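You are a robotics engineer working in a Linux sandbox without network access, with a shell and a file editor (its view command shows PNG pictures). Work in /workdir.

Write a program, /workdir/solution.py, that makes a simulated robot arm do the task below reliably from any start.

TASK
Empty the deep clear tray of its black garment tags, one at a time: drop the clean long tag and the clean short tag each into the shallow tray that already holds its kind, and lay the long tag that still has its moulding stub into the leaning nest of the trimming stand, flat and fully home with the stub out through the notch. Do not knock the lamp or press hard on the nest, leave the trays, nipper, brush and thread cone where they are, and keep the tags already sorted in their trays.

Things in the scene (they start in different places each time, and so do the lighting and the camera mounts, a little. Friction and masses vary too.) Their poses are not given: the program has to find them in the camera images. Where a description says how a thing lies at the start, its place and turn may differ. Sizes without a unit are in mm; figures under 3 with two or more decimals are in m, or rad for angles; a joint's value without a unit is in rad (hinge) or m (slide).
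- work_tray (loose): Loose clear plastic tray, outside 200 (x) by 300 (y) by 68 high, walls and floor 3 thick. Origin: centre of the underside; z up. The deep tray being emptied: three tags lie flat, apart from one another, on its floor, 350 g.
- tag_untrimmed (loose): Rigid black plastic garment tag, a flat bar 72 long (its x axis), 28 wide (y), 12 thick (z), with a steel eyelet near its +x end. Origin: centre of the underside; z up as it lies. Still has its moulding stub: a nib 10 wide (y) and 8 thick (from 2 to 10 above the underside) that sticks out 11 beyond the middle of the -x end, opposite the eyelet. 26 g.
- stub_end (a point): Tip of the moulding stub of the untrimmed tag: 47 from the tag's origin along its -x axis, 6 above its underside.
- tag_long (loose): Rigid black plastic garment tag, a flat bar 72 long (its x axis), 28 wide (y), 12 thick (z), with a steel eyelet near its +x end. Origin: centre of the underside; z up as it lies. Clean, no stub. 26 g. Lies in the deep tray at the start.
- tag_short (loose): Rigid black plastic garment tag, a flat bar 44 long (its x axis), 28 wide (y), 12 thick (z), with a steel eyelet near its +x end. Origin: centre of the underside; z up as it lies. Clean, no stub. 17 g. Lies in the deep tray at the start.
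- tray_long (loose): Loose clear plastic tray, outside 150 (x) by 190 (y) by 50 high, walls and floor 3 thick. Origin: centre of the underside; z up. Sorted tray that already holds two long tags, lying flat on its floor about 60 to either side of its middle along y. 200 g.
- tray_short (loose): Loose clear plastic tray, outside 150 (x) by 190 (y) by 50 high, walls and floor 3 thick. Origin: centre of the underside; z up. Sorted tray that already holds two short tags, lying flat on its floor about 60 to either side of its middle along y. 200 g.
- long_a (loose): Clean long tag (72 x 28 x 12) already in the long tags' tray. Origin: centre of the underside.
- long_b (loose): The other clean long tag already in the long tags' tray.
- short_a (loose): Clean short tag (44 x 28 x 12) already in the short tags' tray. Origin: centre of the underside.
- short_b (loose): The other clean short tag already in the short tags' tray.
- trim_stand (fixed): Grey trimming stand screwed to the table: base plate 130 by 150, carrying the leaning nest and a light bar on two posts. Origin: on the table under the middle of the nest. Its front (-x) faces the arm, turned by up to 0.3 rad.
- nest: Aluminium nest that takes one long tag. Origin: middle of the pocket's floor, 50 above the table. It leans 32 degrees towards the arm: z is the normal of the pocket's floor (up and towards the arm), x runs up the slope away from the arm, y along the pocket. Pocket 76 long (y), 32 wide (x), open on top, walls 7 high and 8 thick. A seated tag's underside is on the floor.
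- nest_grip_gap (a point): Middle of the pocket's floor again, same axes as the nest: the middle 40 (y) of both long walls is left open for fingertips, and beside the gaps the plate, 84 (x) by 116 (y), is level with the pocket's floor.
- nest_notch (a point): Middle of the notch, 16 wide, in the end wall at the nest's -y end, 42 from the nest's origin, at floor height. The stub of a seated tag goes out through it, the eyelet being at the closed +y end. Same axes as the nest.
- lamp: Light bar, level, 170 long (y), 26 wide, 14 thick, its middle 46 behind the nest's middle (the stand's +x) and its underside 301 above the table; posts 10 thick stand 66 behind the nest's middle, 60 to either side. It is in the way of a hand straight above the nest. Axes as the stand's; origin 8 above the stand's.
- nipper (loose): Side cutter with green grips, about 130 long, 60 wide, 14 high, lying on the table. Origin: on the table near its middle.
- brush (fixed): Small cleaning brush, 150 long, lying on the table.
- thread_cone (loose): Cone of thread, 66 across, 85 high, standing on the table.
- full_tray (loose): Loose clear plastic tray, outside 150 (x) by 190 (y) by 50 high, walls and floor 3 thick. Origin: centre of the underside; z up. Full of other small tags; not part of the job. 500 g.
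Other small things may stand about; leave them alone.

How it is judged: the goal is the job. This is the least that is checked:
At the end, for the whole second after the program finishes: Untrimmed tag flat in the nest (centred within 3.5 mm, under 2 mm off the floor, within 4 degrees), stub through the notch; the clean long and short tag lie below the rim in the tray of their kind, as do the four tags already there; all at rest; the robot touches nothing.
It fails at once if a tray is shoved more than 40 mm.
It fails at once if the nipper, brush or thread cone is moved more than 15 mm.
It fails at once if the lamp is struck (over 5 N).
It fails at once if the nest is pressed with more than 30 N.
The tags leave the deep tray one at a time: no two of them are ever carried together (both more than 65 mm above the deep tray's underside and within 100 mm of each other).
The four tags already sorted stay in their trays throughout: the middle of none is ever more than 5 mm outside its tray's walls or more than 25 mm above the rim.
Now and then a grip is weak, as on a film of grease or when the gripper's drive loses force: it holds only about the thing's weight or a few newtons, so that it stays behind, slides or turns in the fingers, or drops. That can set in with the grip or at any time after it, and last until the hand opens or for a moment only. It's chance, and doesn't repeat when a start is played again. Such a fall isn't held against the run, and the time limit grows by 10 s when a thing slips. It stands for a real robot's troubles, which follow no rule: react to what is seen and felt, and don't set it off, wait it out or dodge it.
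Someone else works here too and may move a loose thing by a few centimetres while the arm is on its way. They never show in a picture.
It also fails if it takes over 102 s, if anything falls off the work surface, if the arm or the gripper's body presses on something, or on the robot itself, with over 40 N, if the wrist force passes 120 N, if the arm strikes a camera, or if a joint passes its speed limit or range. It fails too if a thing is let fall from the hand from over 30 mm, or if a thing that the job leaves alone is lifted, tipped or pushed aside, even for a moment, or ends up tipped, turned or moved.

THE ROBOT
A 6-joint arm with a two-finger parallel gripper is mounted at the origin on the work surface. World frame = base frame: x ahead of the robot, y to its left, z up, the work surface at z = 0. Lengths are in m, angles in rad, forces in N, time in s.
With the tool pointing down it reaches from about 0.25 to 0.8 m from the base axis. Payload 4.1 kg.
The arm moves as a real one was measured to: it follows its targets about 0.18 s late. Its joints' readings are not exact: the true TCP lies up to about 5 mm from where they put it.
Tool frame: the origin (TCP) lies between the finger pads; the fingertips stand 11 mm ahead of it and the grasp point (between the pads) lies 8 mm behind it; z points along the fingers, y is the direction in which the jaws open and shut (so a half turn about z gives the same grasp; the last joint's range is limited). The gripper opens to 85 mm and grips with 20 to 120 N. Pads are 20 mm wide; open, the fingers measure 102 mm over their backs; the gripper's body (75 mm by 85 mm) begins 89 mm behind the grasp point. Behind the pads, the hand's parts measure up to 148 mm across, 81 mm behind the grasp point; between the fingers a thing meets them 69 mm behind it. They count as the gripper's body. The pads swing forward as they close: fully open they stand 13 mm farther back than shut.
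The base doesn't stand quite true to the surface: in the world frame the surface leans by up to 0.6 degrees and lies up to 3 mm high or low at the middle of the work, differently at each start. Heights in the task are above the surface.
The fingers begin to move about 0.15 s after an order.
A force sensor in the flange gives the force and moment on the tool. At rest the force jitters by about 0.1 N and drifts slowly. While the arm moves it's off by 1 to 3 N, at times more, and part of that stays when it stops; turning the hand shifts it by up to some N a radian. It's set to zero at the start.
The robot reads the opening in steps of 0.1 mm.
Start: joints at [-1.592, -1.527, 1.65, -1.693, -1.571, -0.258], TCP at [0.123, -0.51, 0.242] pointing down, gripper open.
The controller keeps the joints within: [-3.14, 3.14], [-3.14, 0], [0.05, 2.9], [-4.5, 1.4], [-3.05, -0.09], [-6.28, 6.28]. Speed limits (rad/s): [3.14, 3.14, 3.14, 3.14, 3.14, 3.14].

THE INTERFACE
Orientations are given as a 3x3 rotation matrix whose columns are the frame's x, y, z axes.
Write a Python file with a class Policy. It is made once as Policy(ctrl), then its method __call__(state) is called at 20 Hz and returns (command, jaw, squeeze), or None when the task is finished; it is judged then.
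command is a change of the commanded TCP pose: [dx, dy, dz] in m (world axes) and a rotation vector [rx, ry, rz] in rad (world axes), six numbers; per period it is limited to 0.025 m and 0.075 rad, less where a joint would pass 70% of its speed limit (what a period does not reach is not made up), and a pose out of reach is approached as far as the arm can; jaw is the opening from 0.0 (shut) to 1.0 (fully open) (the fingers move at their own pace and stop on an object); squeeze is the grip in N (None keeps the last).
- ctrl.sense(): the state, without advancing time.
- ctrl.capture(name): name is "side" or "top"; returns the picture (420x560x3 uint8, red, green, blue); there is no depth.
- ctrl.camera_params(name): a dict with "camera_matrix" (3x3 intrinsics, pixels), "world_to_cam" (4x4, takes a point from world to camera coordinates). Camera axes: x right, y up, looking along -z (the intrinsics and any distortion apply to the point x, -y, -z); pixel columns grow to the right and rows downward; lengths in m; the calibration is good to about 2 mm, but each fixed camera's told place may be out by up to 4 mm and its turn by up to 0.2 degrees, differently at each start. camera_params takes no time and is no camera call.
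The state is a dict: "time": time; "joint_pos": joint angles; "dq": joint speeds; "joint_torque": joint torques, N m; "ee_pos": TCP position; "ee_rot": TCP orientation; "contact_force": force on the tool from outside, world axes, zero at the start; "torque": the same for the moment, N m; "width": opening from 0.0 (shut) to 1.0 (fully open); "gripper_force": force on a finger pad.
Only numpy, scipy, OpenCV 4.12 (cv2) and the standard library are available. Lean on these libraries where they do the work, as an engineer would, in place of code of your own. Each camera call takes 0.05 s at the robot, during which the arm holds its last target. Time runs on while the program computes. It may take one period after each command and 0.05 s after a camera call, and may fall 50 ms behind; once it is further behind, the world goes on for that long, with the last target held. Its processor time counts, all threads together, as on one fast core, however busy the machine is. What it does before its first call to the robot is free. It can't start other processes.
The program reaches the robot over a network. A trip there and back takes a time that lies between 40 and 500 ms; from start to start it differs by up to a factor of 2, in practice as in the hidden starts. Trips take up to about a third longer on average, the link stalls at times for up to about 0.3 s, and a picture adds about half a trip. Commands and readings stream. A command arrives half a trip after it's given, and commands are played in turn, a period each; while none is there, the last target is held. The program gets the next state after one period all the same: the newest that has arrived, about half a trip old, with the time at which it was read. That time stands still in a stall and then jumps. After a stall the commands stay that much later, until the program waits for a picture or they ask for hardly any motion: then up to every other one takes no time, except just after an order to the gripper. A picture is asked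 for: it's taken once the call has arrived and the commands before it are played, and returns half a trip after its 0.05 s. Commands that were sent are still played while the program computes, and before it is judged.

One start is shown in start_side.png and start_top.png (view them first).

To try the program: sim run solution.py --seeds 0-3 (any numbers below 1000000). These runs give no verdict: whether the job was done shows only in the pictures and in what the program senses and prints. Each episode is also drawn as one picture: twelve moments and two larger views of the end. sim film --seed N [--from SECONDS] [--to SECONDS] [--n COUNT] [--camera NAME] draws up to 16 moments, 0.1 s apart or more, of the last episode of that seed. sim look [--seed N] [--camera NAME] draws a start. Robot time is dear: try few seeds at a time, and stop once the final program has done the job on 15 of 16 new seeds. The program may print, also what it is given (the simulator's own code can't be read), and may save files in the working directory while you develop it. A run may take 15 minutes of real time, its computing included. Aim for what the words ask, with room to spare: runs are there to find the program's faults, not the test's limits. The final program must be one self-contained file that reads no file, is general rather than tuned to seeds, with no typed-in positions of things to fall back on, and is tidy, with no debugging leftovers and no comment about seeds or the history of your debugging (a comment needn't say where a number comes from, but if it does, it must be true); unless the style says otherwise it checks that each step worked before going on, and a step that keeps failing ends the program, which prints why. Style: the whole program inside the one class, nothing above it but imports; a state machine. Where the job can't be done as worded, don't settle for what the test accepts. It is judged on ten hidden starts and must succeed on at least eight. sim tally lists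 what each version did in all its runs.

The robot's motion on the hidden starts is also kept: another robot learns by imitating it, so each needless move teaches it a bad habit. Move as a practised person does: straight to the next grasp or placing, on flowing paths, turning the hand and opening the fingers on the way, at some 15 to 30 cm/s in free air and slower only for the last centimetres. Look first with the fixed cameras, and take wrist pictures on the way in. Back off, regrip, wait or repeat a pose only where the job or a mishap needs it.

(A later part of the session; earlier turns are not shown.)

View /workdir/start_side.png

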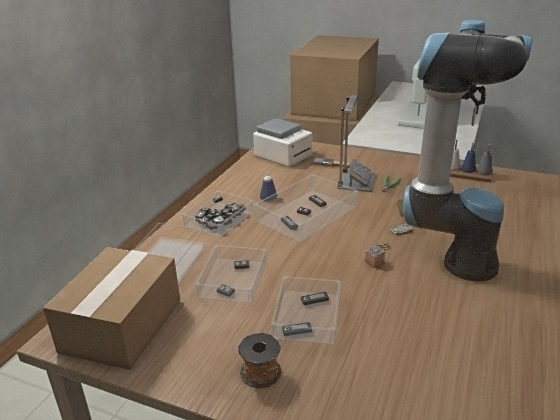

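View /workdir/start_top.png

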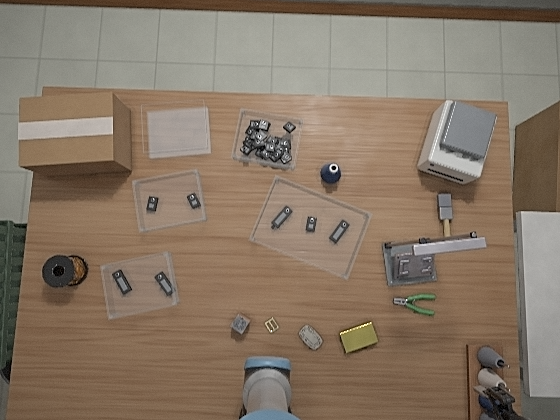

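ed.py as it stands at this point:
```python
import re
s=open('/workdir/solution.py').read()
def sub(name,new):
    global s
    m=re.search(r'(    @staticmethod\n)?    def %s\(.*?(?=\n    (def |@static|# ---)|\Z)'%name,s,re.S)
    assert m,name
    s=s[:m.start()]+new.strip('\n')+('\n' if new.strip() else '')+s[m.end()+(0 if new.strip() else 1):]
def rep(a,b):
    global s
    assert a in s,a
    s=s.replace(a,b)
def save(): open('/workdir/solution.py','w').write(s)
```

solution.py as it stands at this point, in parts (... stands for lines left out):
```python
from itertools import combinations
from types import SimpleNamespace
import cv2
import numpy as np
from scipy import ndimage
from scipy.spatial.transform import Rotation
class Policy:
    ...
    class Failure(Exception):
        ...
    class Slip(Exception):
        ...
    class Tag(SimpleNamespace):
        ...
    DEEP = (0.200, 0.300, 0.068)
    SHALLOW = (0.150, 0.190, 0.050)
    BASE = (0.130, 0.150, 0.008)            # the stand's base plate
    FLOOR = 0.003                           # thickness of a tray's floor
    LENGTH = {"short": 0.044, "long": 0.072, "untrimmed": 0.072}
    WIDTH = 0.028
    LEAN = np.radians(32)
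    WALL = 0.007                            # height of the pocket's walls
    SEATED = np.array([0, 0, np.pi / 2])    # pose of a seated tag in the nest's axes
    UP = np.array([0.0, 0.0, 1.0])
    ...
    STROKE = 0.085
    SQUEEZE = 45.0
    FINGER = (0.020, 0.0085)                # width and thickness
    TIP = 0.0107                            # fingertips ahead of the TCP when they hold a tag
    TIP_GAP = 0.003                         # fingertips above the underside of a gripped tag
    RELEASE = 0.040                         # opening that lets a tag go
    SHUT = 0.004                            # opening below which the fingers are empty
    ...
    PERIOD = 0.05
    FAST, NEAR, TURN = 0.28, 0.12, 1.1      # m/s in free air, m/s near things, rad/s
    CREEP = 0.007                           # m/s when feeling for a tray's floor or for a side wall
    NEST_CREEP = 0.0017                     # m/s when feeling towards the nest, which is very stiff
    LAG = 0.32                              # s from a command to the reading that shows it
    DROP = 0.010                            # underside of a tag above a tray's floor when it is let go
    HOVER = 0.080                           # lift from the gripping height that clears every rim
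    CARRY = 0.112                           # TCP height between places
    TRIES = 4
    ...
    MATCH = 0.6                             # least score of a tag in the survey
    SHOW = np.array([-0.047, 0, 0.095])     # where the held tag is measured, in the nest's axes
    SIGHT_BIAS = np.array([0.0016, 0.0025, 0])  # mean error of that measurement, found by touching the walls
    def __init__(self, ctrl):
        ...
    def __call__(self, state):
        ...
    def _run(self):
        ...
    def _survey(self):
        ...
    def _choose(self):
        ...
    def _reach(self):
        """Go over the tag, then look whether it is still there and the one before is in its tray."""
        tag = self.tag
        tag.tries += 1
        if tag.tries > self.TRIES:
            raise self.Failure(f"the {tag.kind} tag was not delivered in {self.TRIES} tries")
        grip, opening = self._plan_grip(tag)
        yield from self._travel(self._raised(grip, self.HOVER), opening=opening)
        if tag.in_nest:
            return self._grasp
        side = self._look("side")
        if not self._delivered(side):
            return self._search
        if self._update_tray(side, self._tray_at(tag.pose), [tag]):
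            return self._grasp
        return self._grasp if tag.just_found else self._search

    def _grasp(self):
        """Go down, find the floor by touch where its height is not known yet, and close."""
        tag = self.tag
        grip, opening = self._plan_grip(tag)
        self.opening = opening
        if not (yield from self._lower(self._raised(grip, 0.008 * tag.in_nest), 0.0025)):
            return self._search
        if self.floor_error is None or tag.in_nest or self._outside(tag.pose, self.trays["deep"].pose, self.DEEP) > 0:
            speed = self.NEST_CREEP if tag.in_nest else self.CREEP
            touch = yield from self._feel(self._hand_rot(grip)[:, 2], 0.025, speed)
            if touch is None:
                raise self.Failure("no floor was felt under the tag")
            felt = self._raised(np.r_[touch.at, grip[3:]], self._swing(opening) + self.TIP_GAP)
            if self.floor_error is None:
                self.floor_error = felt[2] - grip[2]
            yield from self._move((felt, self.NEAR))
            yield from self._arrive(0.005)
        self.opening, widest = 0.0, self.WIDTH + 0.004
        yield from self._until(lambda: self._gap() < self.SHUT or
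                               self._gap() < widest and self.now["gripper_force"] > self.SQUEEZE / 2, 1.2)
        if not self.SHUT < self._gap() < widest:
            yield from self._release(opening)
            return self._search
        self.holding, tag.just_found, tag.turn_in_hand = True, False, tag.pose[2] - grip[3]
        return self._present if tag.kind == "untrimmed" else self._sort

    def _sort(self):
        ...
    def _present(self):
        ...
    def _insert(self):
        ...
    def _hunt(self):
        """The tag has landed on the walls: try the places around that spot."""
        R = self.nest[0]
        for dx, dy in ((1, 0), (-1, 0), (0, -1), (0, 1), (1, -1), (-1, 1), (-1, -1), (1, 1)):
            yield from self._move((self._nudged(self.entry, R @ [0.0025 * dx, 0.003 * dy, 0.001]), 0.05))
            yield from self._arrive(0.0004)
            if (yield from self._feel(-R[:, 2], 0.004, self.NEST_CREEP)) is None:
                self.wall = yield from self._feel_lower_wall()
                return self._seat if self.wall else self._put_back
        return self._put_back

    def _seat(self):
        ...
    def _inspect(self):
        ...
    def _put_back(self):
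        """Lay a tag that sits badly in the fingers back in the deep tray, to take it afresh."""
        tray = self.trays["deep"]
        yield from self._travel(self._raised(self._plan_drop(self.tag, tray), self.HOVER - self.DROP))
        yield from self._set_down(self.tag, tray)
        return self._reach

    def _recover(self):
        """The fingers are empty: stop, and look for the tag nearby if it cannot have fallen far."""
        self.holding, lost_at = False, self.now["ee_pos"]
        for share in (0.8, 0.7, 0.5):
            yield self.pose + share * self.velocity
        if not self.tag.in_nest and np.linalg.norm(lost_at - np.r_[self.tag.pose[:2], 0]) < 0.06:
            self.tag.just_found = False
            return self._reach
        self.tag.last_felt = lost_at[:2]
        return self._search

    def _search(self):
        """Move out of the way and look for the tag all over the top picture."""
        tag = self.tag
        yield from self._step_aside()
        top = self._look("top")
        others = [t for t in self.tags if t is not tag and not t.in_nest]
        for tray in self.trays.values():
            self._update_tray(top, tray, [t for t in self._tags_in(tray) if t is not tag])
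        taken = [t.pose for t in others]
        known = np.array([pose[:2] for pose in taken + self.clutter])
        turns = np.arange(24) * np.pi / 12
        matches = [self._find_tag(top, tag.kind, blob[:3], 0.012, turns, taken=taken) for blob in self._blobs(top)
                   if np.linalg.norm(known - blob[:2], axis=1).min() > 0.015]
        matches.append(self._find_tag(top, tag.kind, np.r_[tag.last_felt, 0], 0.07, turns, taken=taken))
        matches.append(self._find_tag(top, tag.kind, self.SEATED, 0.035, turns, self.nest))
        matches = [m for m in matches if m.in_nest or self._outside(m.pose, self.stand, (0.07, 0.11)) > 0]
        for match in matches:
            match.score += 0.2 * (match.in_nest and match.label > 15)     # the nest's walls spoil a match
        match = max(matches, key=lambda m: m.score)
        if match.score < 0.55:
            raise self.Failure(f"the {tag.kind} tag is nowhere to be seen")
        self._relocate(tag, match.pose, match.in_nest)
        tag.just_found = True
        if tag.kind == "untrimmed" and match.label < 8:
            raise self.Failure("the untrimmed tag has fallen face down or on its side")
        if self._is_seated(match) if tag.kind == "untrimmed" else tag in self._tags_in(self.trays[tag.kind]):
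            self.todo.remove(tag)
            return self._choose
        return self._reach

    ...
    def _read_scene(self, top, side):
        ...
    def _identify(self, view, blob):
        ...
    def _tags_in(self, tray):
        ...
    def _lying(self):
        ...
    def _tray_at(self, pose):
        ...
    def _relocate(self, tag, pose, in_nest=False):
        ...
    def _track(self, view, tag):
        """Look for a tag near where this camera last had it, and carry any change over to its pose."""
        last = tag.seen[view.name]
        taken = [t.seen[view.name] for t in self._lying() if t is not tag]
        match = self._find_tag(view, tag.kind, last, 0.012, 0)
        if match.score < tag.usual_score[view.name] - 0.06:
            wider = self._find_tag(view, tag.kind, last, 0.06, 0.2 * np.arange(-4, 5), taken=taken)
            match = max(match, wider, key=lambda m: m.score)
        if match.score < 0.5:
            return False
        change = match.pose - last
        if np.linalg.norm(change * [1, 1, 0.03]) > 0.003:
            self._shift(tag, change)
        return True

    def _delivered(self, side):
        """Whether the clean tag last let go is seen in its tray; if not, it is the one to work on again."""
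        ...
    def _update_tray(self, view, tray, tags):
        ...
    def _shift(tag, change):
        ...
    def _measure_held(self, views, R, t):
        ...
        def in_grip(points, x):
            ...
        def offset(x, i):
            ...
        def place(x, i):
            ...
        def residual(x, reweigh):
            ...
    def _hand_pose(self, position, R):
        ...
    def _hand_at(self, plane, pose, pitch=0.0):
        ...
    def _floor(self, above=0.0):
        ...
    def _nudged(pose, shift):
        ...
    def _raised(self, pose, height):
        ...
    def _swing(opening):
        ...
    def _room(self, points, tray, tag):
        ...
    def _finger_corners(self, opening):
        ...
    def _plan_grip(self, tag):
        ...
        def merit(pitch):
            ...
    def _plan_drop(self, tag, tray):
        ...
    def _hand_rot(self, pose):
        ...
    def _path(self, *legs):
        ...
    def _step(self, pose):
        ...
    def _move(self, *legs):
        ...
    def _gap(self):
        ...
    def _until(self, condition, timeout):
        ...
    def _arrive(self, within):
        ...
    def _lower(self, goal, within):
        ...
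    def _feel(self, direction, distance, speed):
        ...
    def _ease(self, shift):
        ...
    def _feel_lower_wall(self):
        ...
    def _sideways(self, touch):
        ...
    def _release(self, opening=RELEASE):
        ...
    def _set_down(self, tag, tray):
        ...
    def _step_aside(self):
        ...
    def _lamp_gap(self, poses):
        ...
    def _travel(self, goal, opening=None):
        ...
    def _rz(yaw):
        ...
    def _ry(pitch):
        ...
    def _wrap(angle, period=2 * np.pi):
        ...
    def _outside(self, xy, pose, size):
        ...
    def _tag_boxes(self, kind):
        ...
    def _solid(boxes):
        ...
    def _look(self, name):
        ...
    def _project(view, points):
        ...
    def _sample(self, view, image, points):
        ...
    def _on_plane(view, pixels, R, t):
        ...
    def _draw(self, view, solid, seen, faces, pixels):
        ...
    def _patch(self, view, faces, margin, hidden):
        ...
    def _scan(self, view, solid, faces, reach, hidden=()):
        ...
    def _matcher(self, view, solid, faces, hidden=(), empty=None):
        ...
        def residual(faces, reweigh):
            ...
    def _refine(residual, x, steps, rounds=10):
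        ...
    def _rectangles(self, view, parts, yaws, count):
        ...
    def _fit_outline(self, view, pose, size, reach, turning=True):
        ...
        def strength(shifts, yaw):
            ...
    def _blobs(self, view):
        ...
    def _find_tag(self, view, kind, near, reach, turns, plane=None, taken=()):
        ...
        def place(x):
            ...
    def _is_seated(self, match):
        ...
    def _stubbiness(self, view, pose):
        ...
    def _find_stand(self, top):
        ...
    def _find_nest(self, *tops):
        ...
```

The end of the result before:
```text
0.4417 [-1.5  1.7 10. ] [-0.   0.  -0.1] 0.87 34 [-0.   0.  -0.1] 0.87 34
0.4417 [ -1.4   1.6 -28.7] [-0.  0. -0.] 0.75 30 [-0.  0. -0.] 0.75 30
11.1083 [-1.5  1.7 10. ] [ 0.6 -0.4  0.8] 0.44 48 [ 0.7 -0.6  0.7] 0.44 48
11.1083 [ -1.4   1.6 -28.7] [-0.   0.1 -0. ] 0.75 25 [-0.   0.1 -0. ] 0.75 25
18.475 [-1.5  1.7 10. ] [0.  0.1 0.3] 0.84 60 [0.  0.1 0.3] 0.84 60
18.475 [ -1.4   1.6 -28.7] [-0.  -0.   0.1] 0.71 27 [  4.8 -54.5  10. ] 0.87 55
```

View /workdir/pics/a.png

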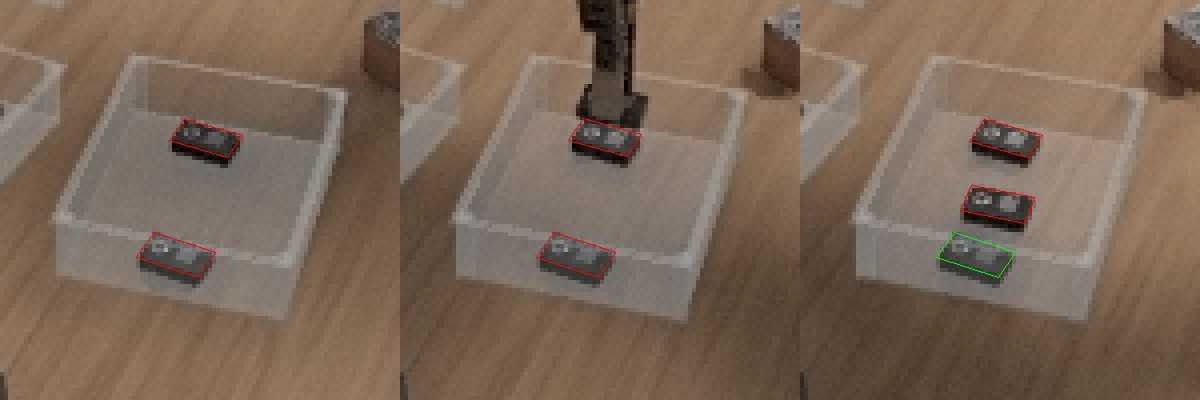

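```bash
cd /workdir && cat > e3.py <<'E'
from ed import *
rep("""        if match.score < 0.5:
            return False
        change = match.pose - last
        if np.linalg.norm(change * [1, 1, 0.03]) > 0.003:
            self._shift(tag, change)
""","""        change = match.pose - last
        moved = np.linalg.norm(change * [1, 1, 0.03]) > 0.003
        if match.score < (0.5 if moved else 0.33):
            return False
        if moved:
            self._shift(tag, change)
""")
save()
E
python3 e3.py; cat > sc3.py <<'E'
class Policy(Policy):
    # first clean tag's belief is off by 19 mm (finger lands on it); seating judged bad once
    def _grasp(s):
        s.m=getattr(s,'m',0)+1
        if s.m==2: s._shift(s.tag,s._rz(s.tag.pose[2])@[0,.019,0])
        return (yield from super()._grasp())
    def _is_seated(s,m):
        s.k=getattr(s,'k',0)+1
        return s.k>2 and super()._is_seated(m)
E
cat solution.py dev_base.py sc3.py > dev.py; sim run dev.py --seeds 16
```

```text
seed 16: ran (62.86 s, 2.36 s of it while the program computed)
  peaks (forces smoothed over 0.04 s; joint_speed as a share of its limit): {'wrist_N': 71.86, 'joint_speed': 0.56}
  printed:
       _search False [466.3  43.7 330. ] 0.84 l84
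       _search False [298.9 112.5 262.9] 0.51 l12
       _search False [ 124.3 -786.2  180. ] 0.54 l-4
       _search False [466.3  43.6 329.8] 0.84 l84
       _search True [  3.2 -31.5 360.3] 0.25 l-18
      held [-0.2 -3.4  0.3] [ 1.5  1.   2.5 88.7] pitch -0.00 grip 45
      feel _insert [-0.4 -0.2 -0.9] [-1.7 -0.9 -3.9] F[2.  0.8 0.6]
      feel _seat [-0.  0. -1.] [-0.9 -0.5 -4.9] F[-0.7 -0.1  2.6]
       _inspect True [-1.  -0.4 89.1] 0.66 l96
       _search False [ 240.7 -216.3  329.3] 0.42 l-12
       _search False [ 116.8 -786.3  360.3] 0.66 l-6
       _search False [ 460.1 -308.8   72.7] 0.62 l92
       _search True [-1.  -0.6 89.2] 0.66 l95
      held [ 0.3  1.7 -0.3] [ 6.9  1.5 -0.1 88.4] pitch 0.00 grip 44
      feel _insert [-0.4 -0.2 -0.9] [-2.2 -5.9 -2.9] F[2.2 0.2 0.2]
      feel _seat [-0.  0. -1.] [-1.2 -5.8 -5.8] F[-0.9  0.3  2.8]
       _inspect True [-0.9  0.  89.4] 0.68 l96
    Done: the clean tags are sorted and the untrimmed tag is seated.
      weak _sort 7.2-19.2 24.0
      nest peak 13
    46312998 survey@0.0 choose@0.0 reach(l)@0.0 grasp@3.9 sort@7.2 choose@11.0 reach(s)@11.0 grasp@13.0 search@14.4 reach(s)@15.9 grasp@17.5 sort@19.2 choose@22.6 reach(u)@22.6 grasp@24.4 present@26.2 insert@28.6 seat@34.3 inspect@37.2 search@37.3 reach(u)@38.5 grasp@40.1 present@50.5 insert@51.5 seat@57.2 inspect@61.2 choose@61.2 floor 0.4 drift [10.8 -4.1 -9.1]
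seed 16 drawn, picture: /workdir/pics/film_43_16.png
1 run
```

```bash
cd /workdir && cat > e4.py <<'E'
from ed import *
rep("""            match.score += 0.2 * (match.in_nest and match.label > 15)     # the nest's walls spoil a match
""","""            if match.in_nest:
                match.score += 0.2 * (match.label > 15)     # the nest's walls spoil a match
            else:
                match.score -= 0.2 * np.linalg.norm(match.pose[:2] - tag.last_felt)
""")
rep("""        if match.score < 0.55:
            raise self.Failure(f"the {tag.kind} tag is nowhere""","""        if match.score < 0.53:
            raise self.Failure(f"the {tag.kind} tag is nowhere""")
rep("""        \"\"\"The tag has landed on the walls: try the places around that spot.\"\"\"
""","""        \"\"\"The tag has landed on the walls: try the places around that spot.\"\"\"
        print("The tag missed the pocket; feeling for it.")
""")
rep("""        tray = self.trays["deep"]
        yield from self._travel(self._raised(self._plan_drop(self.tag""","""        print("The tag cannot be seated as it is held; putting it back.")
        tray = self.trays["deep"]
        yield from self._travel(self._raised(self._plan_drop(self.tag""")
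rep("""        self.holding, lost_at = False""","""        print(f"The {self.tag.kind} tag slipped out of the fingers.")
        self.holding, lost_at = False""")
rep("""        tag = self.tag
        yield from self._step_aside()
""","""        tag = self.tag
        print(f"Looking for the {tag.kind} tag.")
        yield from self._step_aside()
""")
save()
E
python3 e4.py; sim run solution.py --seeds 200-203
```

```text
seed 200: ran (35.53 s, 1.22 s of it while the program computed)
  peaks (forces smoothed over 0.04 s; joint_speed as a share of its limit): {'wrist_N': 18.47, 'joint_speed': 0.44}
  printed:
    Done: the clean tags are sorted and the untrimmed tag is seated.
seed 201: ran (45.66 s, 1.03 s of it while the program computed)
  peaks (forces smoothed over 0.04 s; joint_speed as a share of its limit): {'wrist_N': 10.43, 'joint_speed': 0.56}
  printed:
    The tag missed the pocket; feeling for it.
    Done: the clean tags are sorted and the untrimmed tag is seated.
seed 202: ran (36.84 s, 1.32 s of it while the program computed)
  peaks (forces smoothed over 0.04 s; joint_speed as a share of its limit): {'wrist_N': 19.31, 'joint_speed': 0.48}
  printed:
    Done: the clean tags are sorted and the untrimmed tag is seated.
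seed 203: ran (38.06 s, 1.62 s of it while the program computed)
  peaks (forces smoothed over 0.04 s; joint_speed as a share of its limit): {'wrist_N': 21.57, 'joint_speed': 0.5}
  printed:
    Done: the clean tags are sorted and the untrimmed tag is seated.
seed 200 drawn, picture: /workdir/pics/film_47_200.png
seed 201 drawn, picture: /workdir/pics/film_47_201.png
seed 202 drawn, picture: /workdir/pics/film_47_202.png
seed 203 drawn, picture: /workdir/pics/film_47_203.png
4 run
```

View /workdir/pics/film_47_201.png

```bash
cd /workdir && cat > ends.py <<'E'
import sys,cv2,numpy as np
ims=[cv2.imread(f)[675:,:600][90:400,40:560] for f in sys.argv[1:]]
ims=[cv2.resize(i,None,fx=1.7,fy=1.7,interpolation=cv2.INTER_CUBIC) for i in ims]
while len(ims)%2: ims.append(ims[0]*0)
cv2.imwrite('pics/ends.png',np.vstack([np.hstack(ims[i:i+2]) for i in range(0,len(ims),2)]))
E
python3 ends.py pics/film_47_20?.png
```

View /workdir/pics/ends.png

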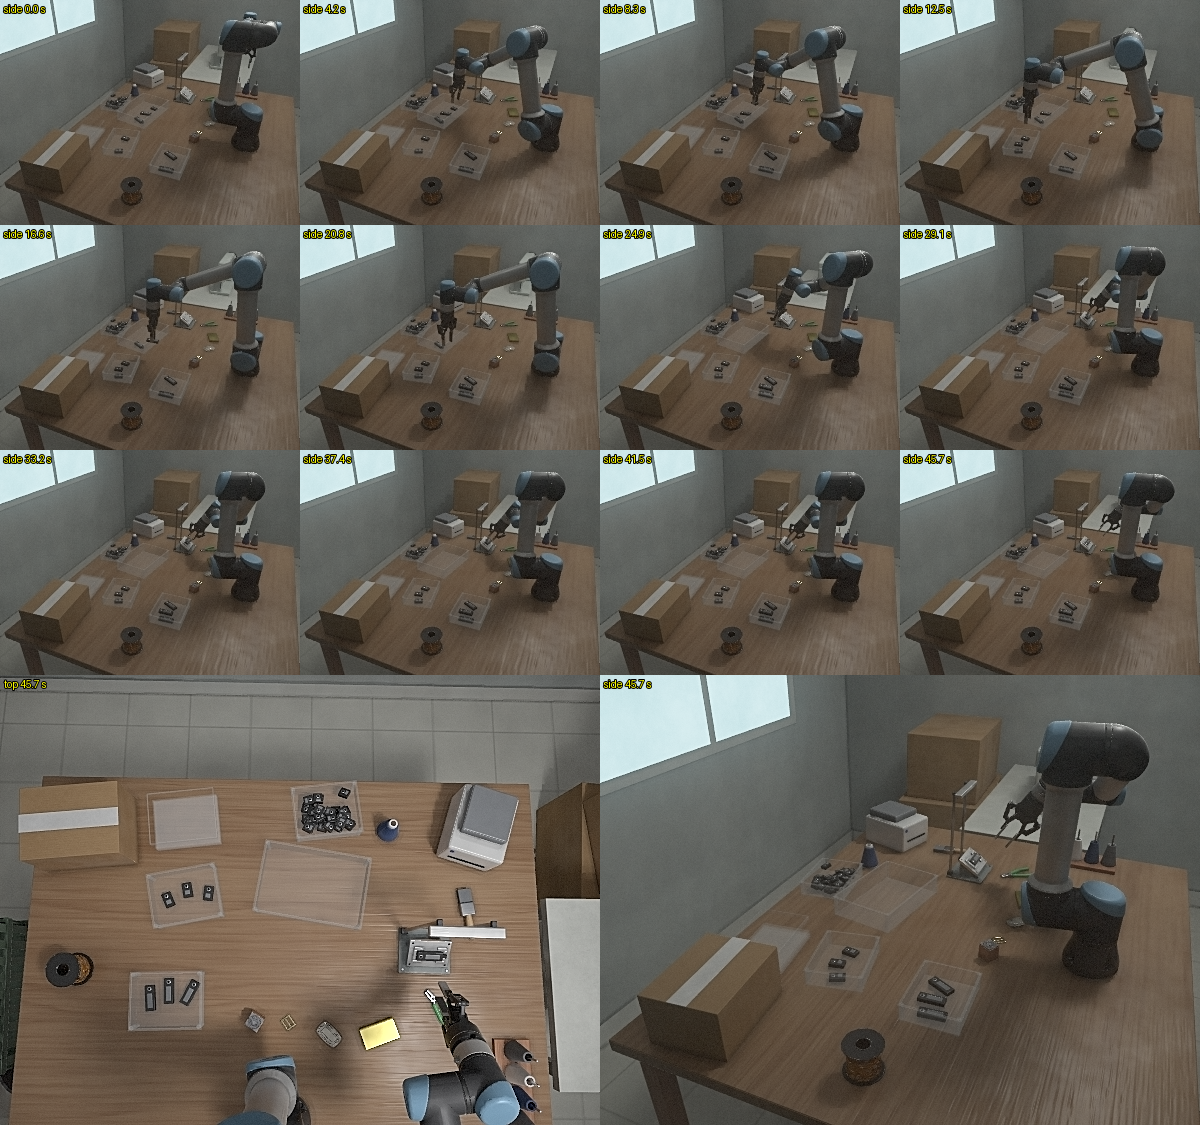

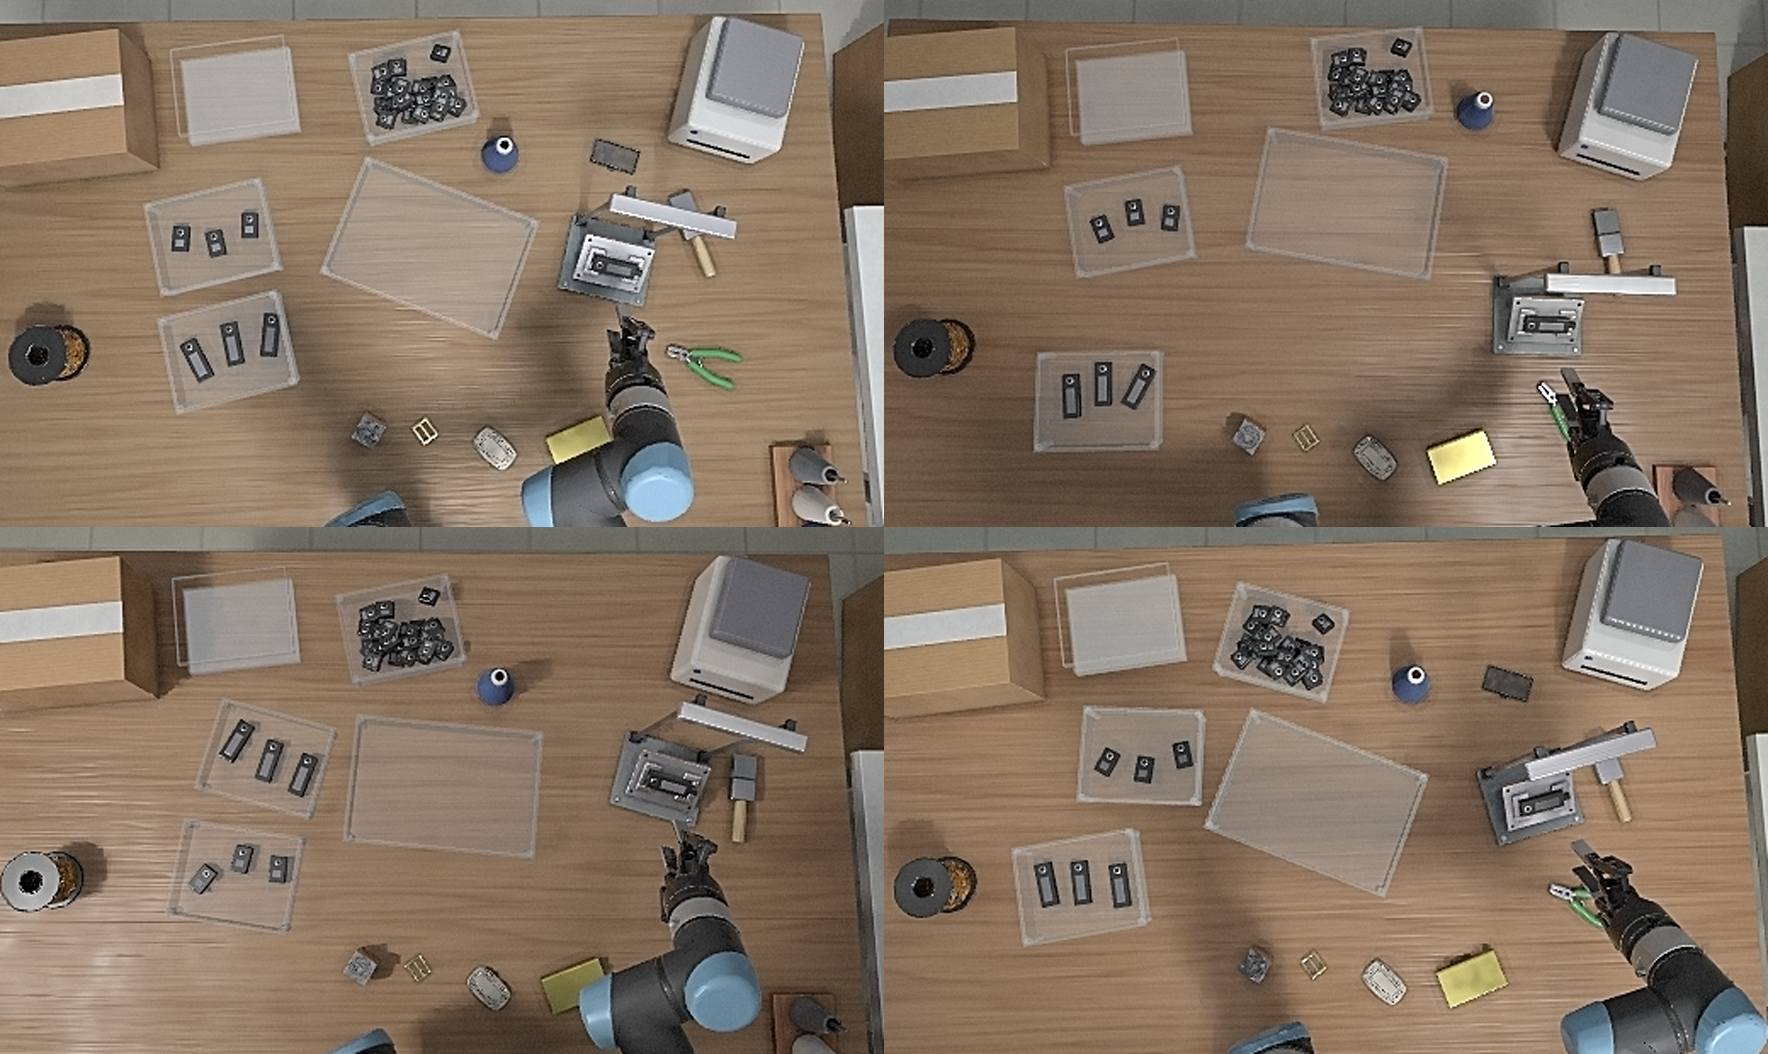

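```bash
cd /workdir && sim run solution.py --seeds 204-207 && python3 ends.py $(ls -t pics/film_*_20[4-7].png | head -4 | sort)
```

View /workdir/pics/ends.png

```text
seed 204: ran (42.56 s, 1.16 s of it while the program computed)
  peaks (forces smoothed over 0.04 s; joint_speed as a share of its limit): {'wrist_N': 14.27, 'joint_speed': 0.49}
  printed:
    The long tag slipped out of the fingers.
    The untrimmed tag slipped out of the fingers.
    Done: the clean tags are sorted and the untrimmed tag is seated.
seed 205: ran (36.41 s, 1.05 s of it while the program computed)
  peaks (forces smoothed over 0.04 s; joint_speed as a share of its limit): {'wrist_N': 19.12, 'joint_speed': 0.43}
  printed:
    Done: the clean tags are sorted and the untrimmed tag is seated.
seed 206: ran (43.18 s, 0.91 s of it while the program computed)
  peaks (forces smoothed over 0.04 s; joint_speed as a share of its limit): {'wrist_N': 19.97, 'joint_speed': 0.54}
  printed:
    The untrimmed tag slipped out of the fingers.
    The untrimmed tag slipped out of the fingers.
    Done: the clean tags are sorted and the untrimmed tag is seated.
seed 207: ran (36.25 s, 1.1 s of it while the program computed)
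  peaks (forces smoothed over 0.04 s; joint_speed as a share of its limit): {'wrist_N': 13.22, 'joint_speed': 0.61}
  printed:
    Done: the clean tags are sorted and the untrimmed tag is seated.
seed 204 drawn, picture: /workdir/pics/film_51_204.png
seed 205 drawn, picture: /workdir/pics/film_51_205.png
seed 206 drawn, picture: /workdir/pics/film_51_206.png
seed 207 drawn, picture: /workdir/pics/film_51_207.png
4 run
```

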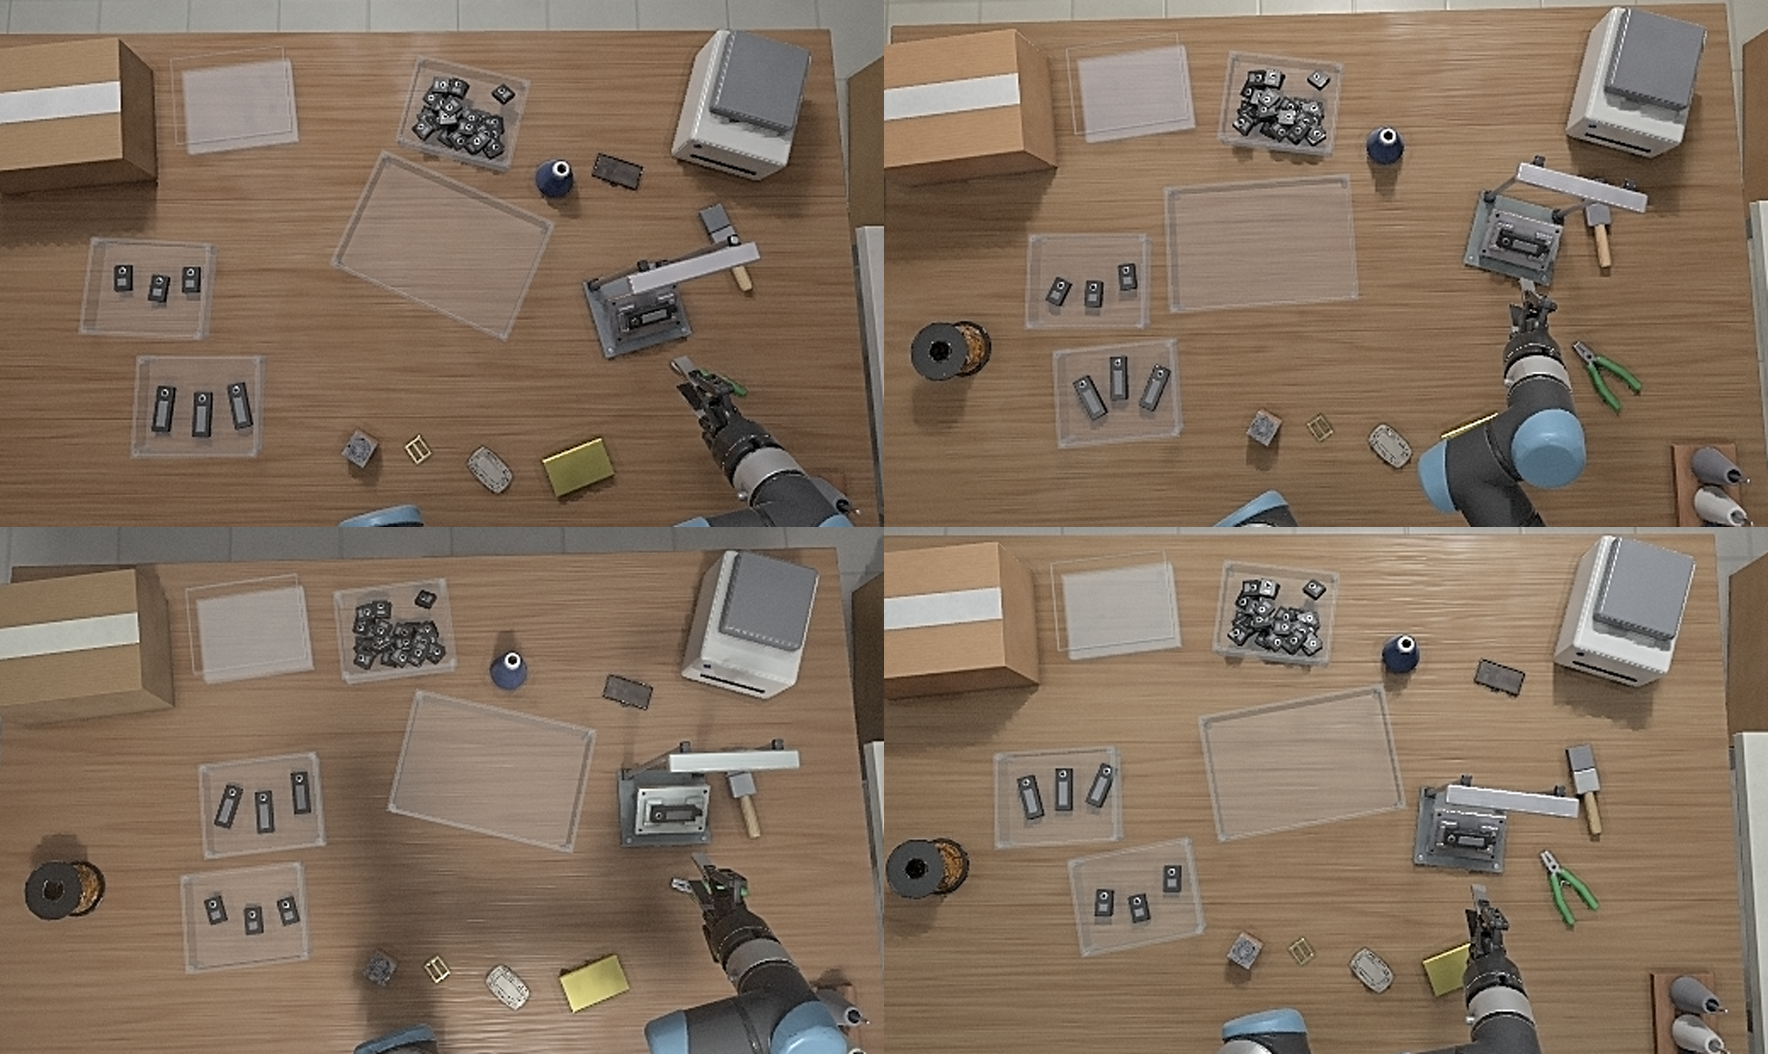

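```bash
cd /workdir && sim run solution.py --seeds 208-211 && python3 ends.py $(ls -t pics/film_*_2[01]?.png | head -4 | sort)
```

View /workdir/pics/ends.png

```text
seed 208: ran (38.44 s, 1.49 s of it while the program computed)
  peaks (forces smoothed over 0.04 s; joint_speed as a share of its limit): {'wrist_N': 21.84, 'joint_speed': 0.41}
  printed:
    Done: the clean tags are sorted and the untrimmed tag is seated.
seed 209: ran (35.73 s, 1.32 s of it while the program computed)
  peaks (forces smoothed over 0.04 s; joint_speed as a share of its limit): {'wrist_N': 22.2, 'joint_speed': 0.47}
  printed:
    Done: the clean tags are sorted and the untrimmed tag is seated.
seed 210: ran (33.74 s, 1.05 s of it while the program computed)
  peaks (forces smoothed over 0.04 s; joint_speed as a share of its limit): {'wrist_N': 15.04, 'joint_speed': 0.5}
  printed:
    Done: the clean tags are sorted and the untrimmed tag is seated.
seed 211: ran (67.08 s, 1.11 s of it while the program computed)
  peaks (forces smoothed over 0.04 s; joint_speed as a share of its limit): {'wrist_N': 16.14, 'joint_speed': 0.62}
  printed:
    The short tag slipped out of the fingers.
    The tag missed the pocket; feeling for it.
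    The tag cannot be seated as it is held; putting it back.
    Done: the clean tags are sorted and the untrimmed tag is seated.
seed 208 drawn, picture: /workdir/pics/film_55_208.png
seed 209 drawn, picture: /workdir/pics/film_55_209.png
seed 210 drawn, picture: /workdir/pics/film_55_210.png
seed 211 drawn, picture: /workdir/pics/film_55_211.png
4 run
```

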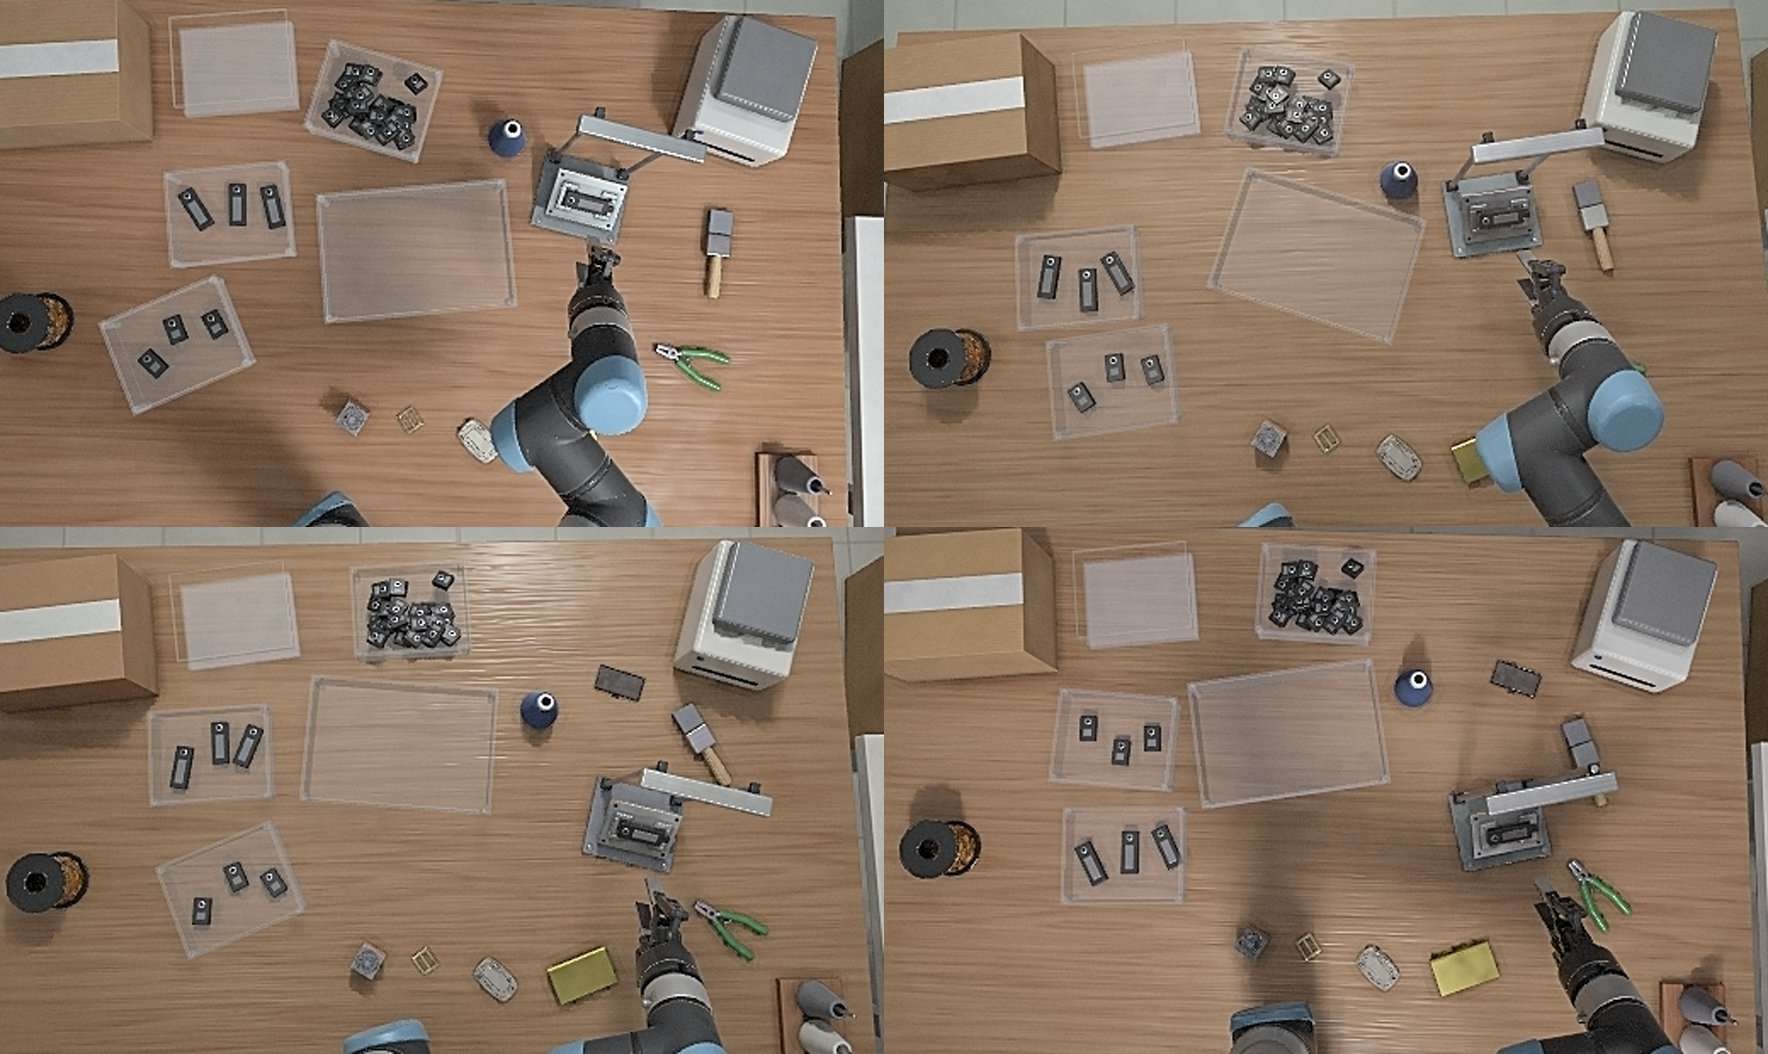

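```bash
cd /workdir && sim film --seed 211 --from 26 --to 50 --n 12 --camera top; sim run solution.py --seeds 212-215 && python3 ends.py $(ls -t pics/film_*_21[2-5].png | head -4 | sort); sim tally | tail -6
```

View /workdir/pics/ends.png

```text
picture: /workdir/pics/part_0_211.png
seed 212: ran (35.78 s, 0.93 s of it while the program computed)
  peaks (forces smoothed over 0.04 s; joint_speed as a share of its limit): {'wrist_N': 19.93, 'joint_speed': 0.46}
  printed:
    Done: the clean tags are sorted and the untrimmed tag is seated.
seed 213: ran (36.4 s, 0.96 s of it while the program computed)
  peaks (forces smoothed over 0.04 s; joint_speed as a share of its limit): {'wrist_N': 19.8, 'joint_speed': 0.53}
  printed:
    Done: the clean tags are sorted and the untrimmed tag is seated.
seed 214: ran (37.19 s, 1.61 s of it while the program computed)
  peaks (forces smoothed over 0.04 s; joint_speed as a share of its limit): {'wrist_N': 28.02, 'joint_speed': 0.65}
  printed:
    Done: the clean tags are sorted and the untrimmed tag is seated.
seed 215: ran (38.12 s, 0.98 s of it while the program computed)
  peaks (forces smoothed over 0.04 s; joint_speed as a share of its limit): {'wrist_N': 22.24, 'joint_speed': 0.47}
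  printed:
    The short tag slipped out of the fingers.
    Done: the clean tags are sorted and the untrimmed tag is seated.
seed 212 drawn, picture: /workdir/pics/film_59_212.png
seed 213 drawn, picture: /workdir/pics/film_59_213.png
seed 214 drawn, picture: /workdir/pics/film_59_214.png
seed 215 drawn, picture: /workdir/pics/film_59_215.png
4 run
version 7, dev.py: 2 runs, on seeds 149,153; peak wrist force 36 N, highest fall 2 mm, largest shift of a thing to be left alone 1 mm
version 8, dev.py: 2 runs, on seeds 16-17; peak wrist force 30 N, highest fall 4 mm, largest shift of a thing to be left alone 1 mm
version 9, dev.py: 1 runs, on seeds 12; peak wrist force 24 N, highest fall 6 mm, largest shift of a thing to be left alone 1 mm
version 10, dev.py: 1 runs, on seeds 16; peak wrist force 106 N, highest fall 7 mm, largest shift of a thing to be left alone 46 mm
version 11, dev.py: 1 runs, on seeds 16; peak wrist force 72 N, highest fall 7 mm, largest shift of a thing to be left alone 1 mm
version 12, solution.py as it stands: 16 runs, on seeds 200-215; peak wrist force 28 N, highest fall 5 mm, largest shift of a thing to be left alone 1 mm
```

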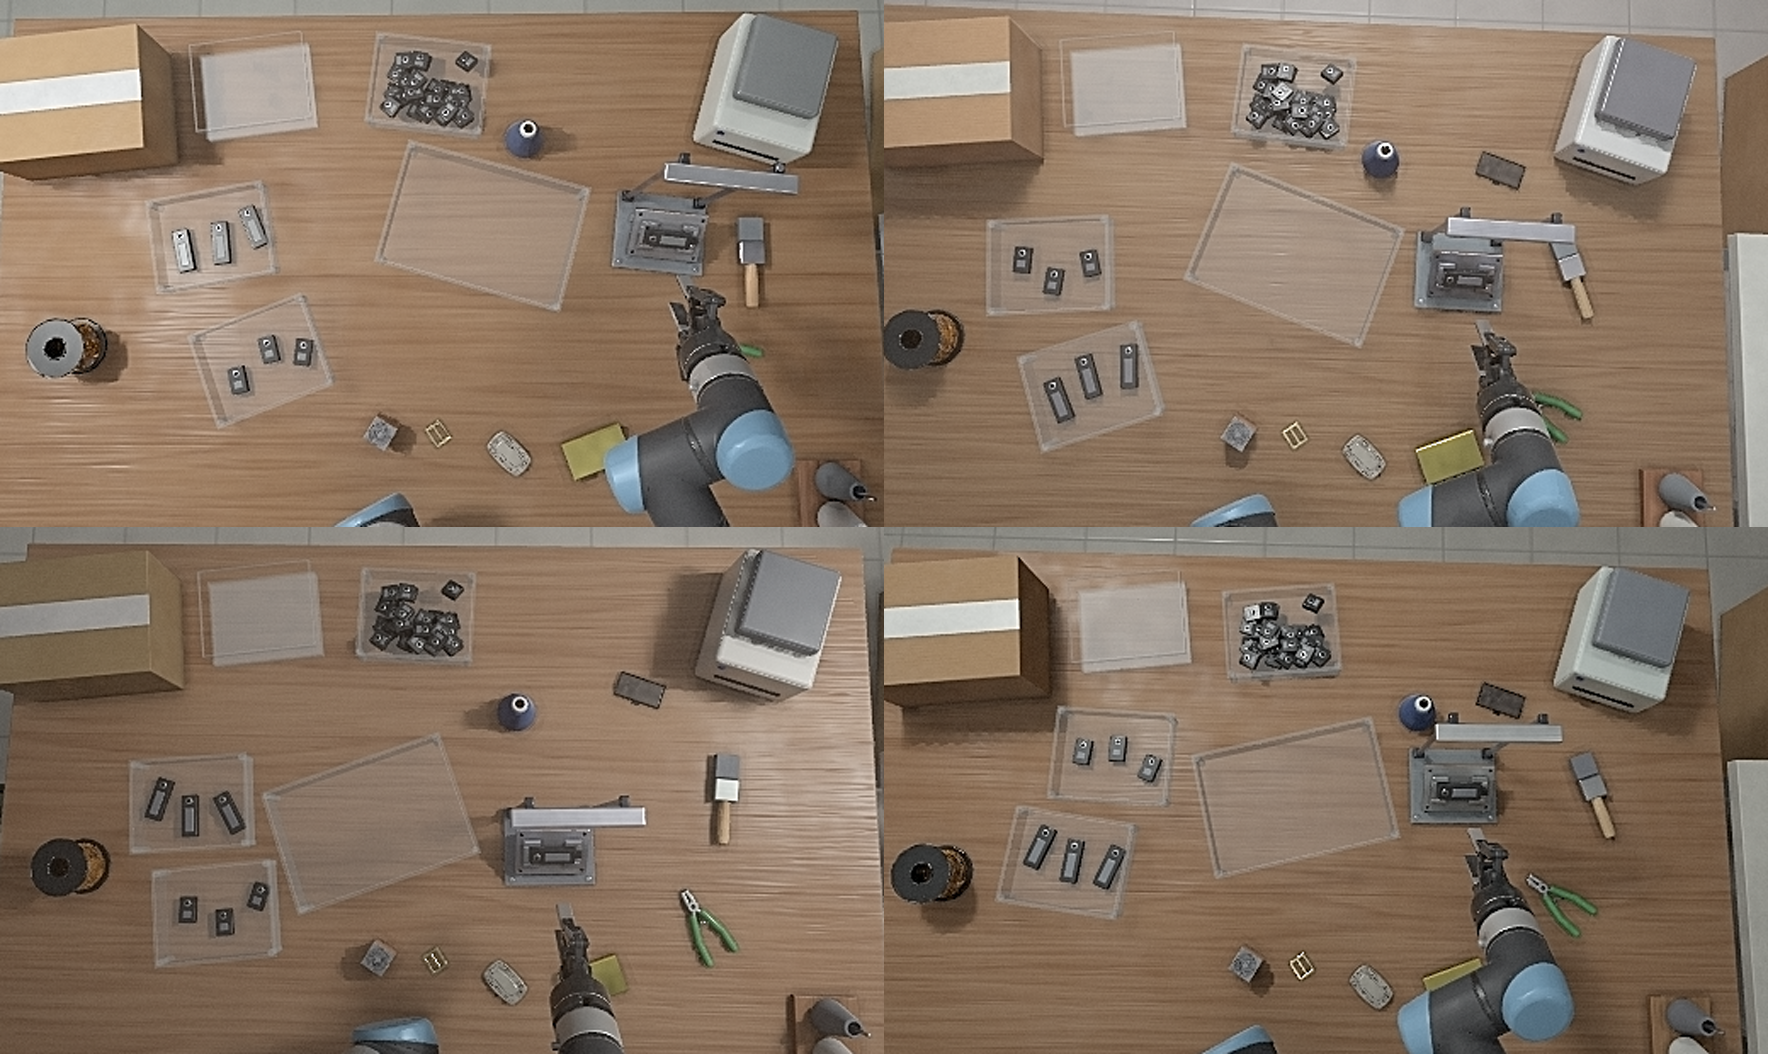

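View /workdir/pics/part_0_211.png

```bash
cd /workdir && grep -nE "dbg|seed|open\(|pickle|print" solution.py; grep -nE "^[^ ]" solution.py; for n in $(grep -oE "def _[a-z_]+" solution.py | cut -c5-) $(grep -oE "^    [A-Z_]+" solution.py); do c=$(grep -cE "\b$n\b" solution.py); [ $c -lt 2 ] && echo unused $n; done; awk 'length>120' solution.py | wc -l
```

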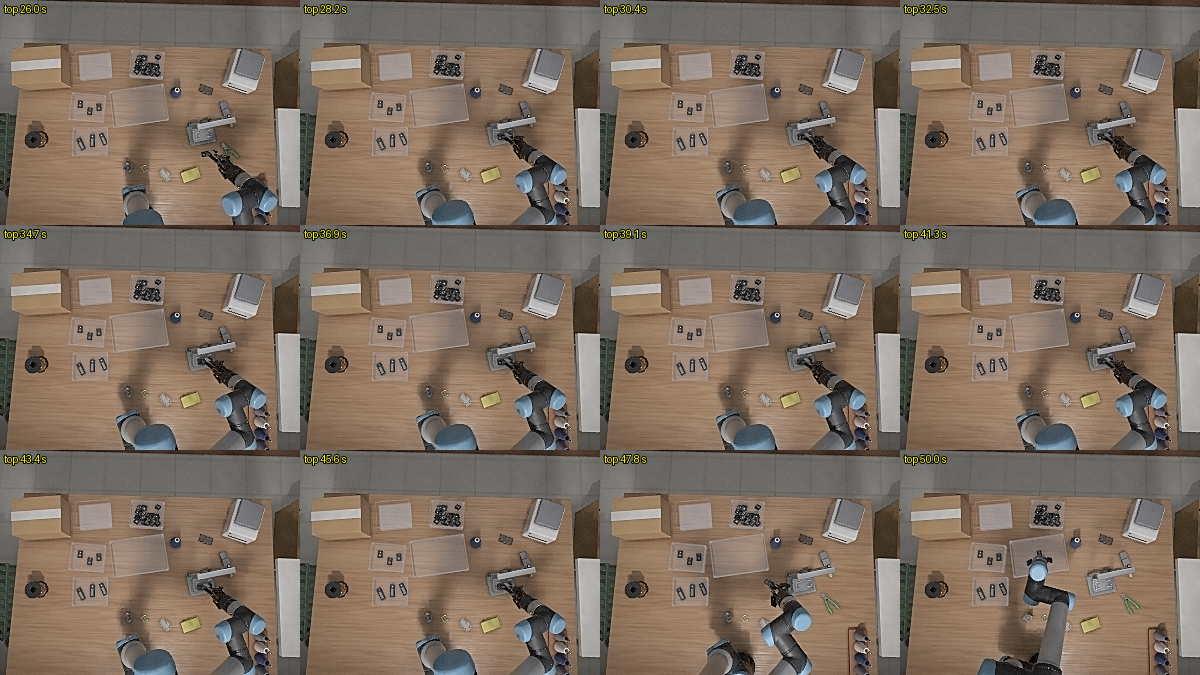

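```text
100:            print("Done: the clean tags are sorted and the untrimmed tag is seated.")
102:            print(f"Stopped: {why}.")
220:        print("The tag missed the pocket; feeling for it.")
254:        print("The tag cannot be seated as it is held; putting it back.")
262:        print(f"The {self.tag.kind} tag slipped out of the fingers.")
275:        print(f"Looking for the {tag.kind} tag.")
1:from itertools import combinations
2:from types import SimpleNamespace
4:import cv2
5:import numpy as np
6:from scipy import ndimage
7:from scipy.spatial.transform import Rotation
10:class Policy:
unused __init__
unused __call__
0
```

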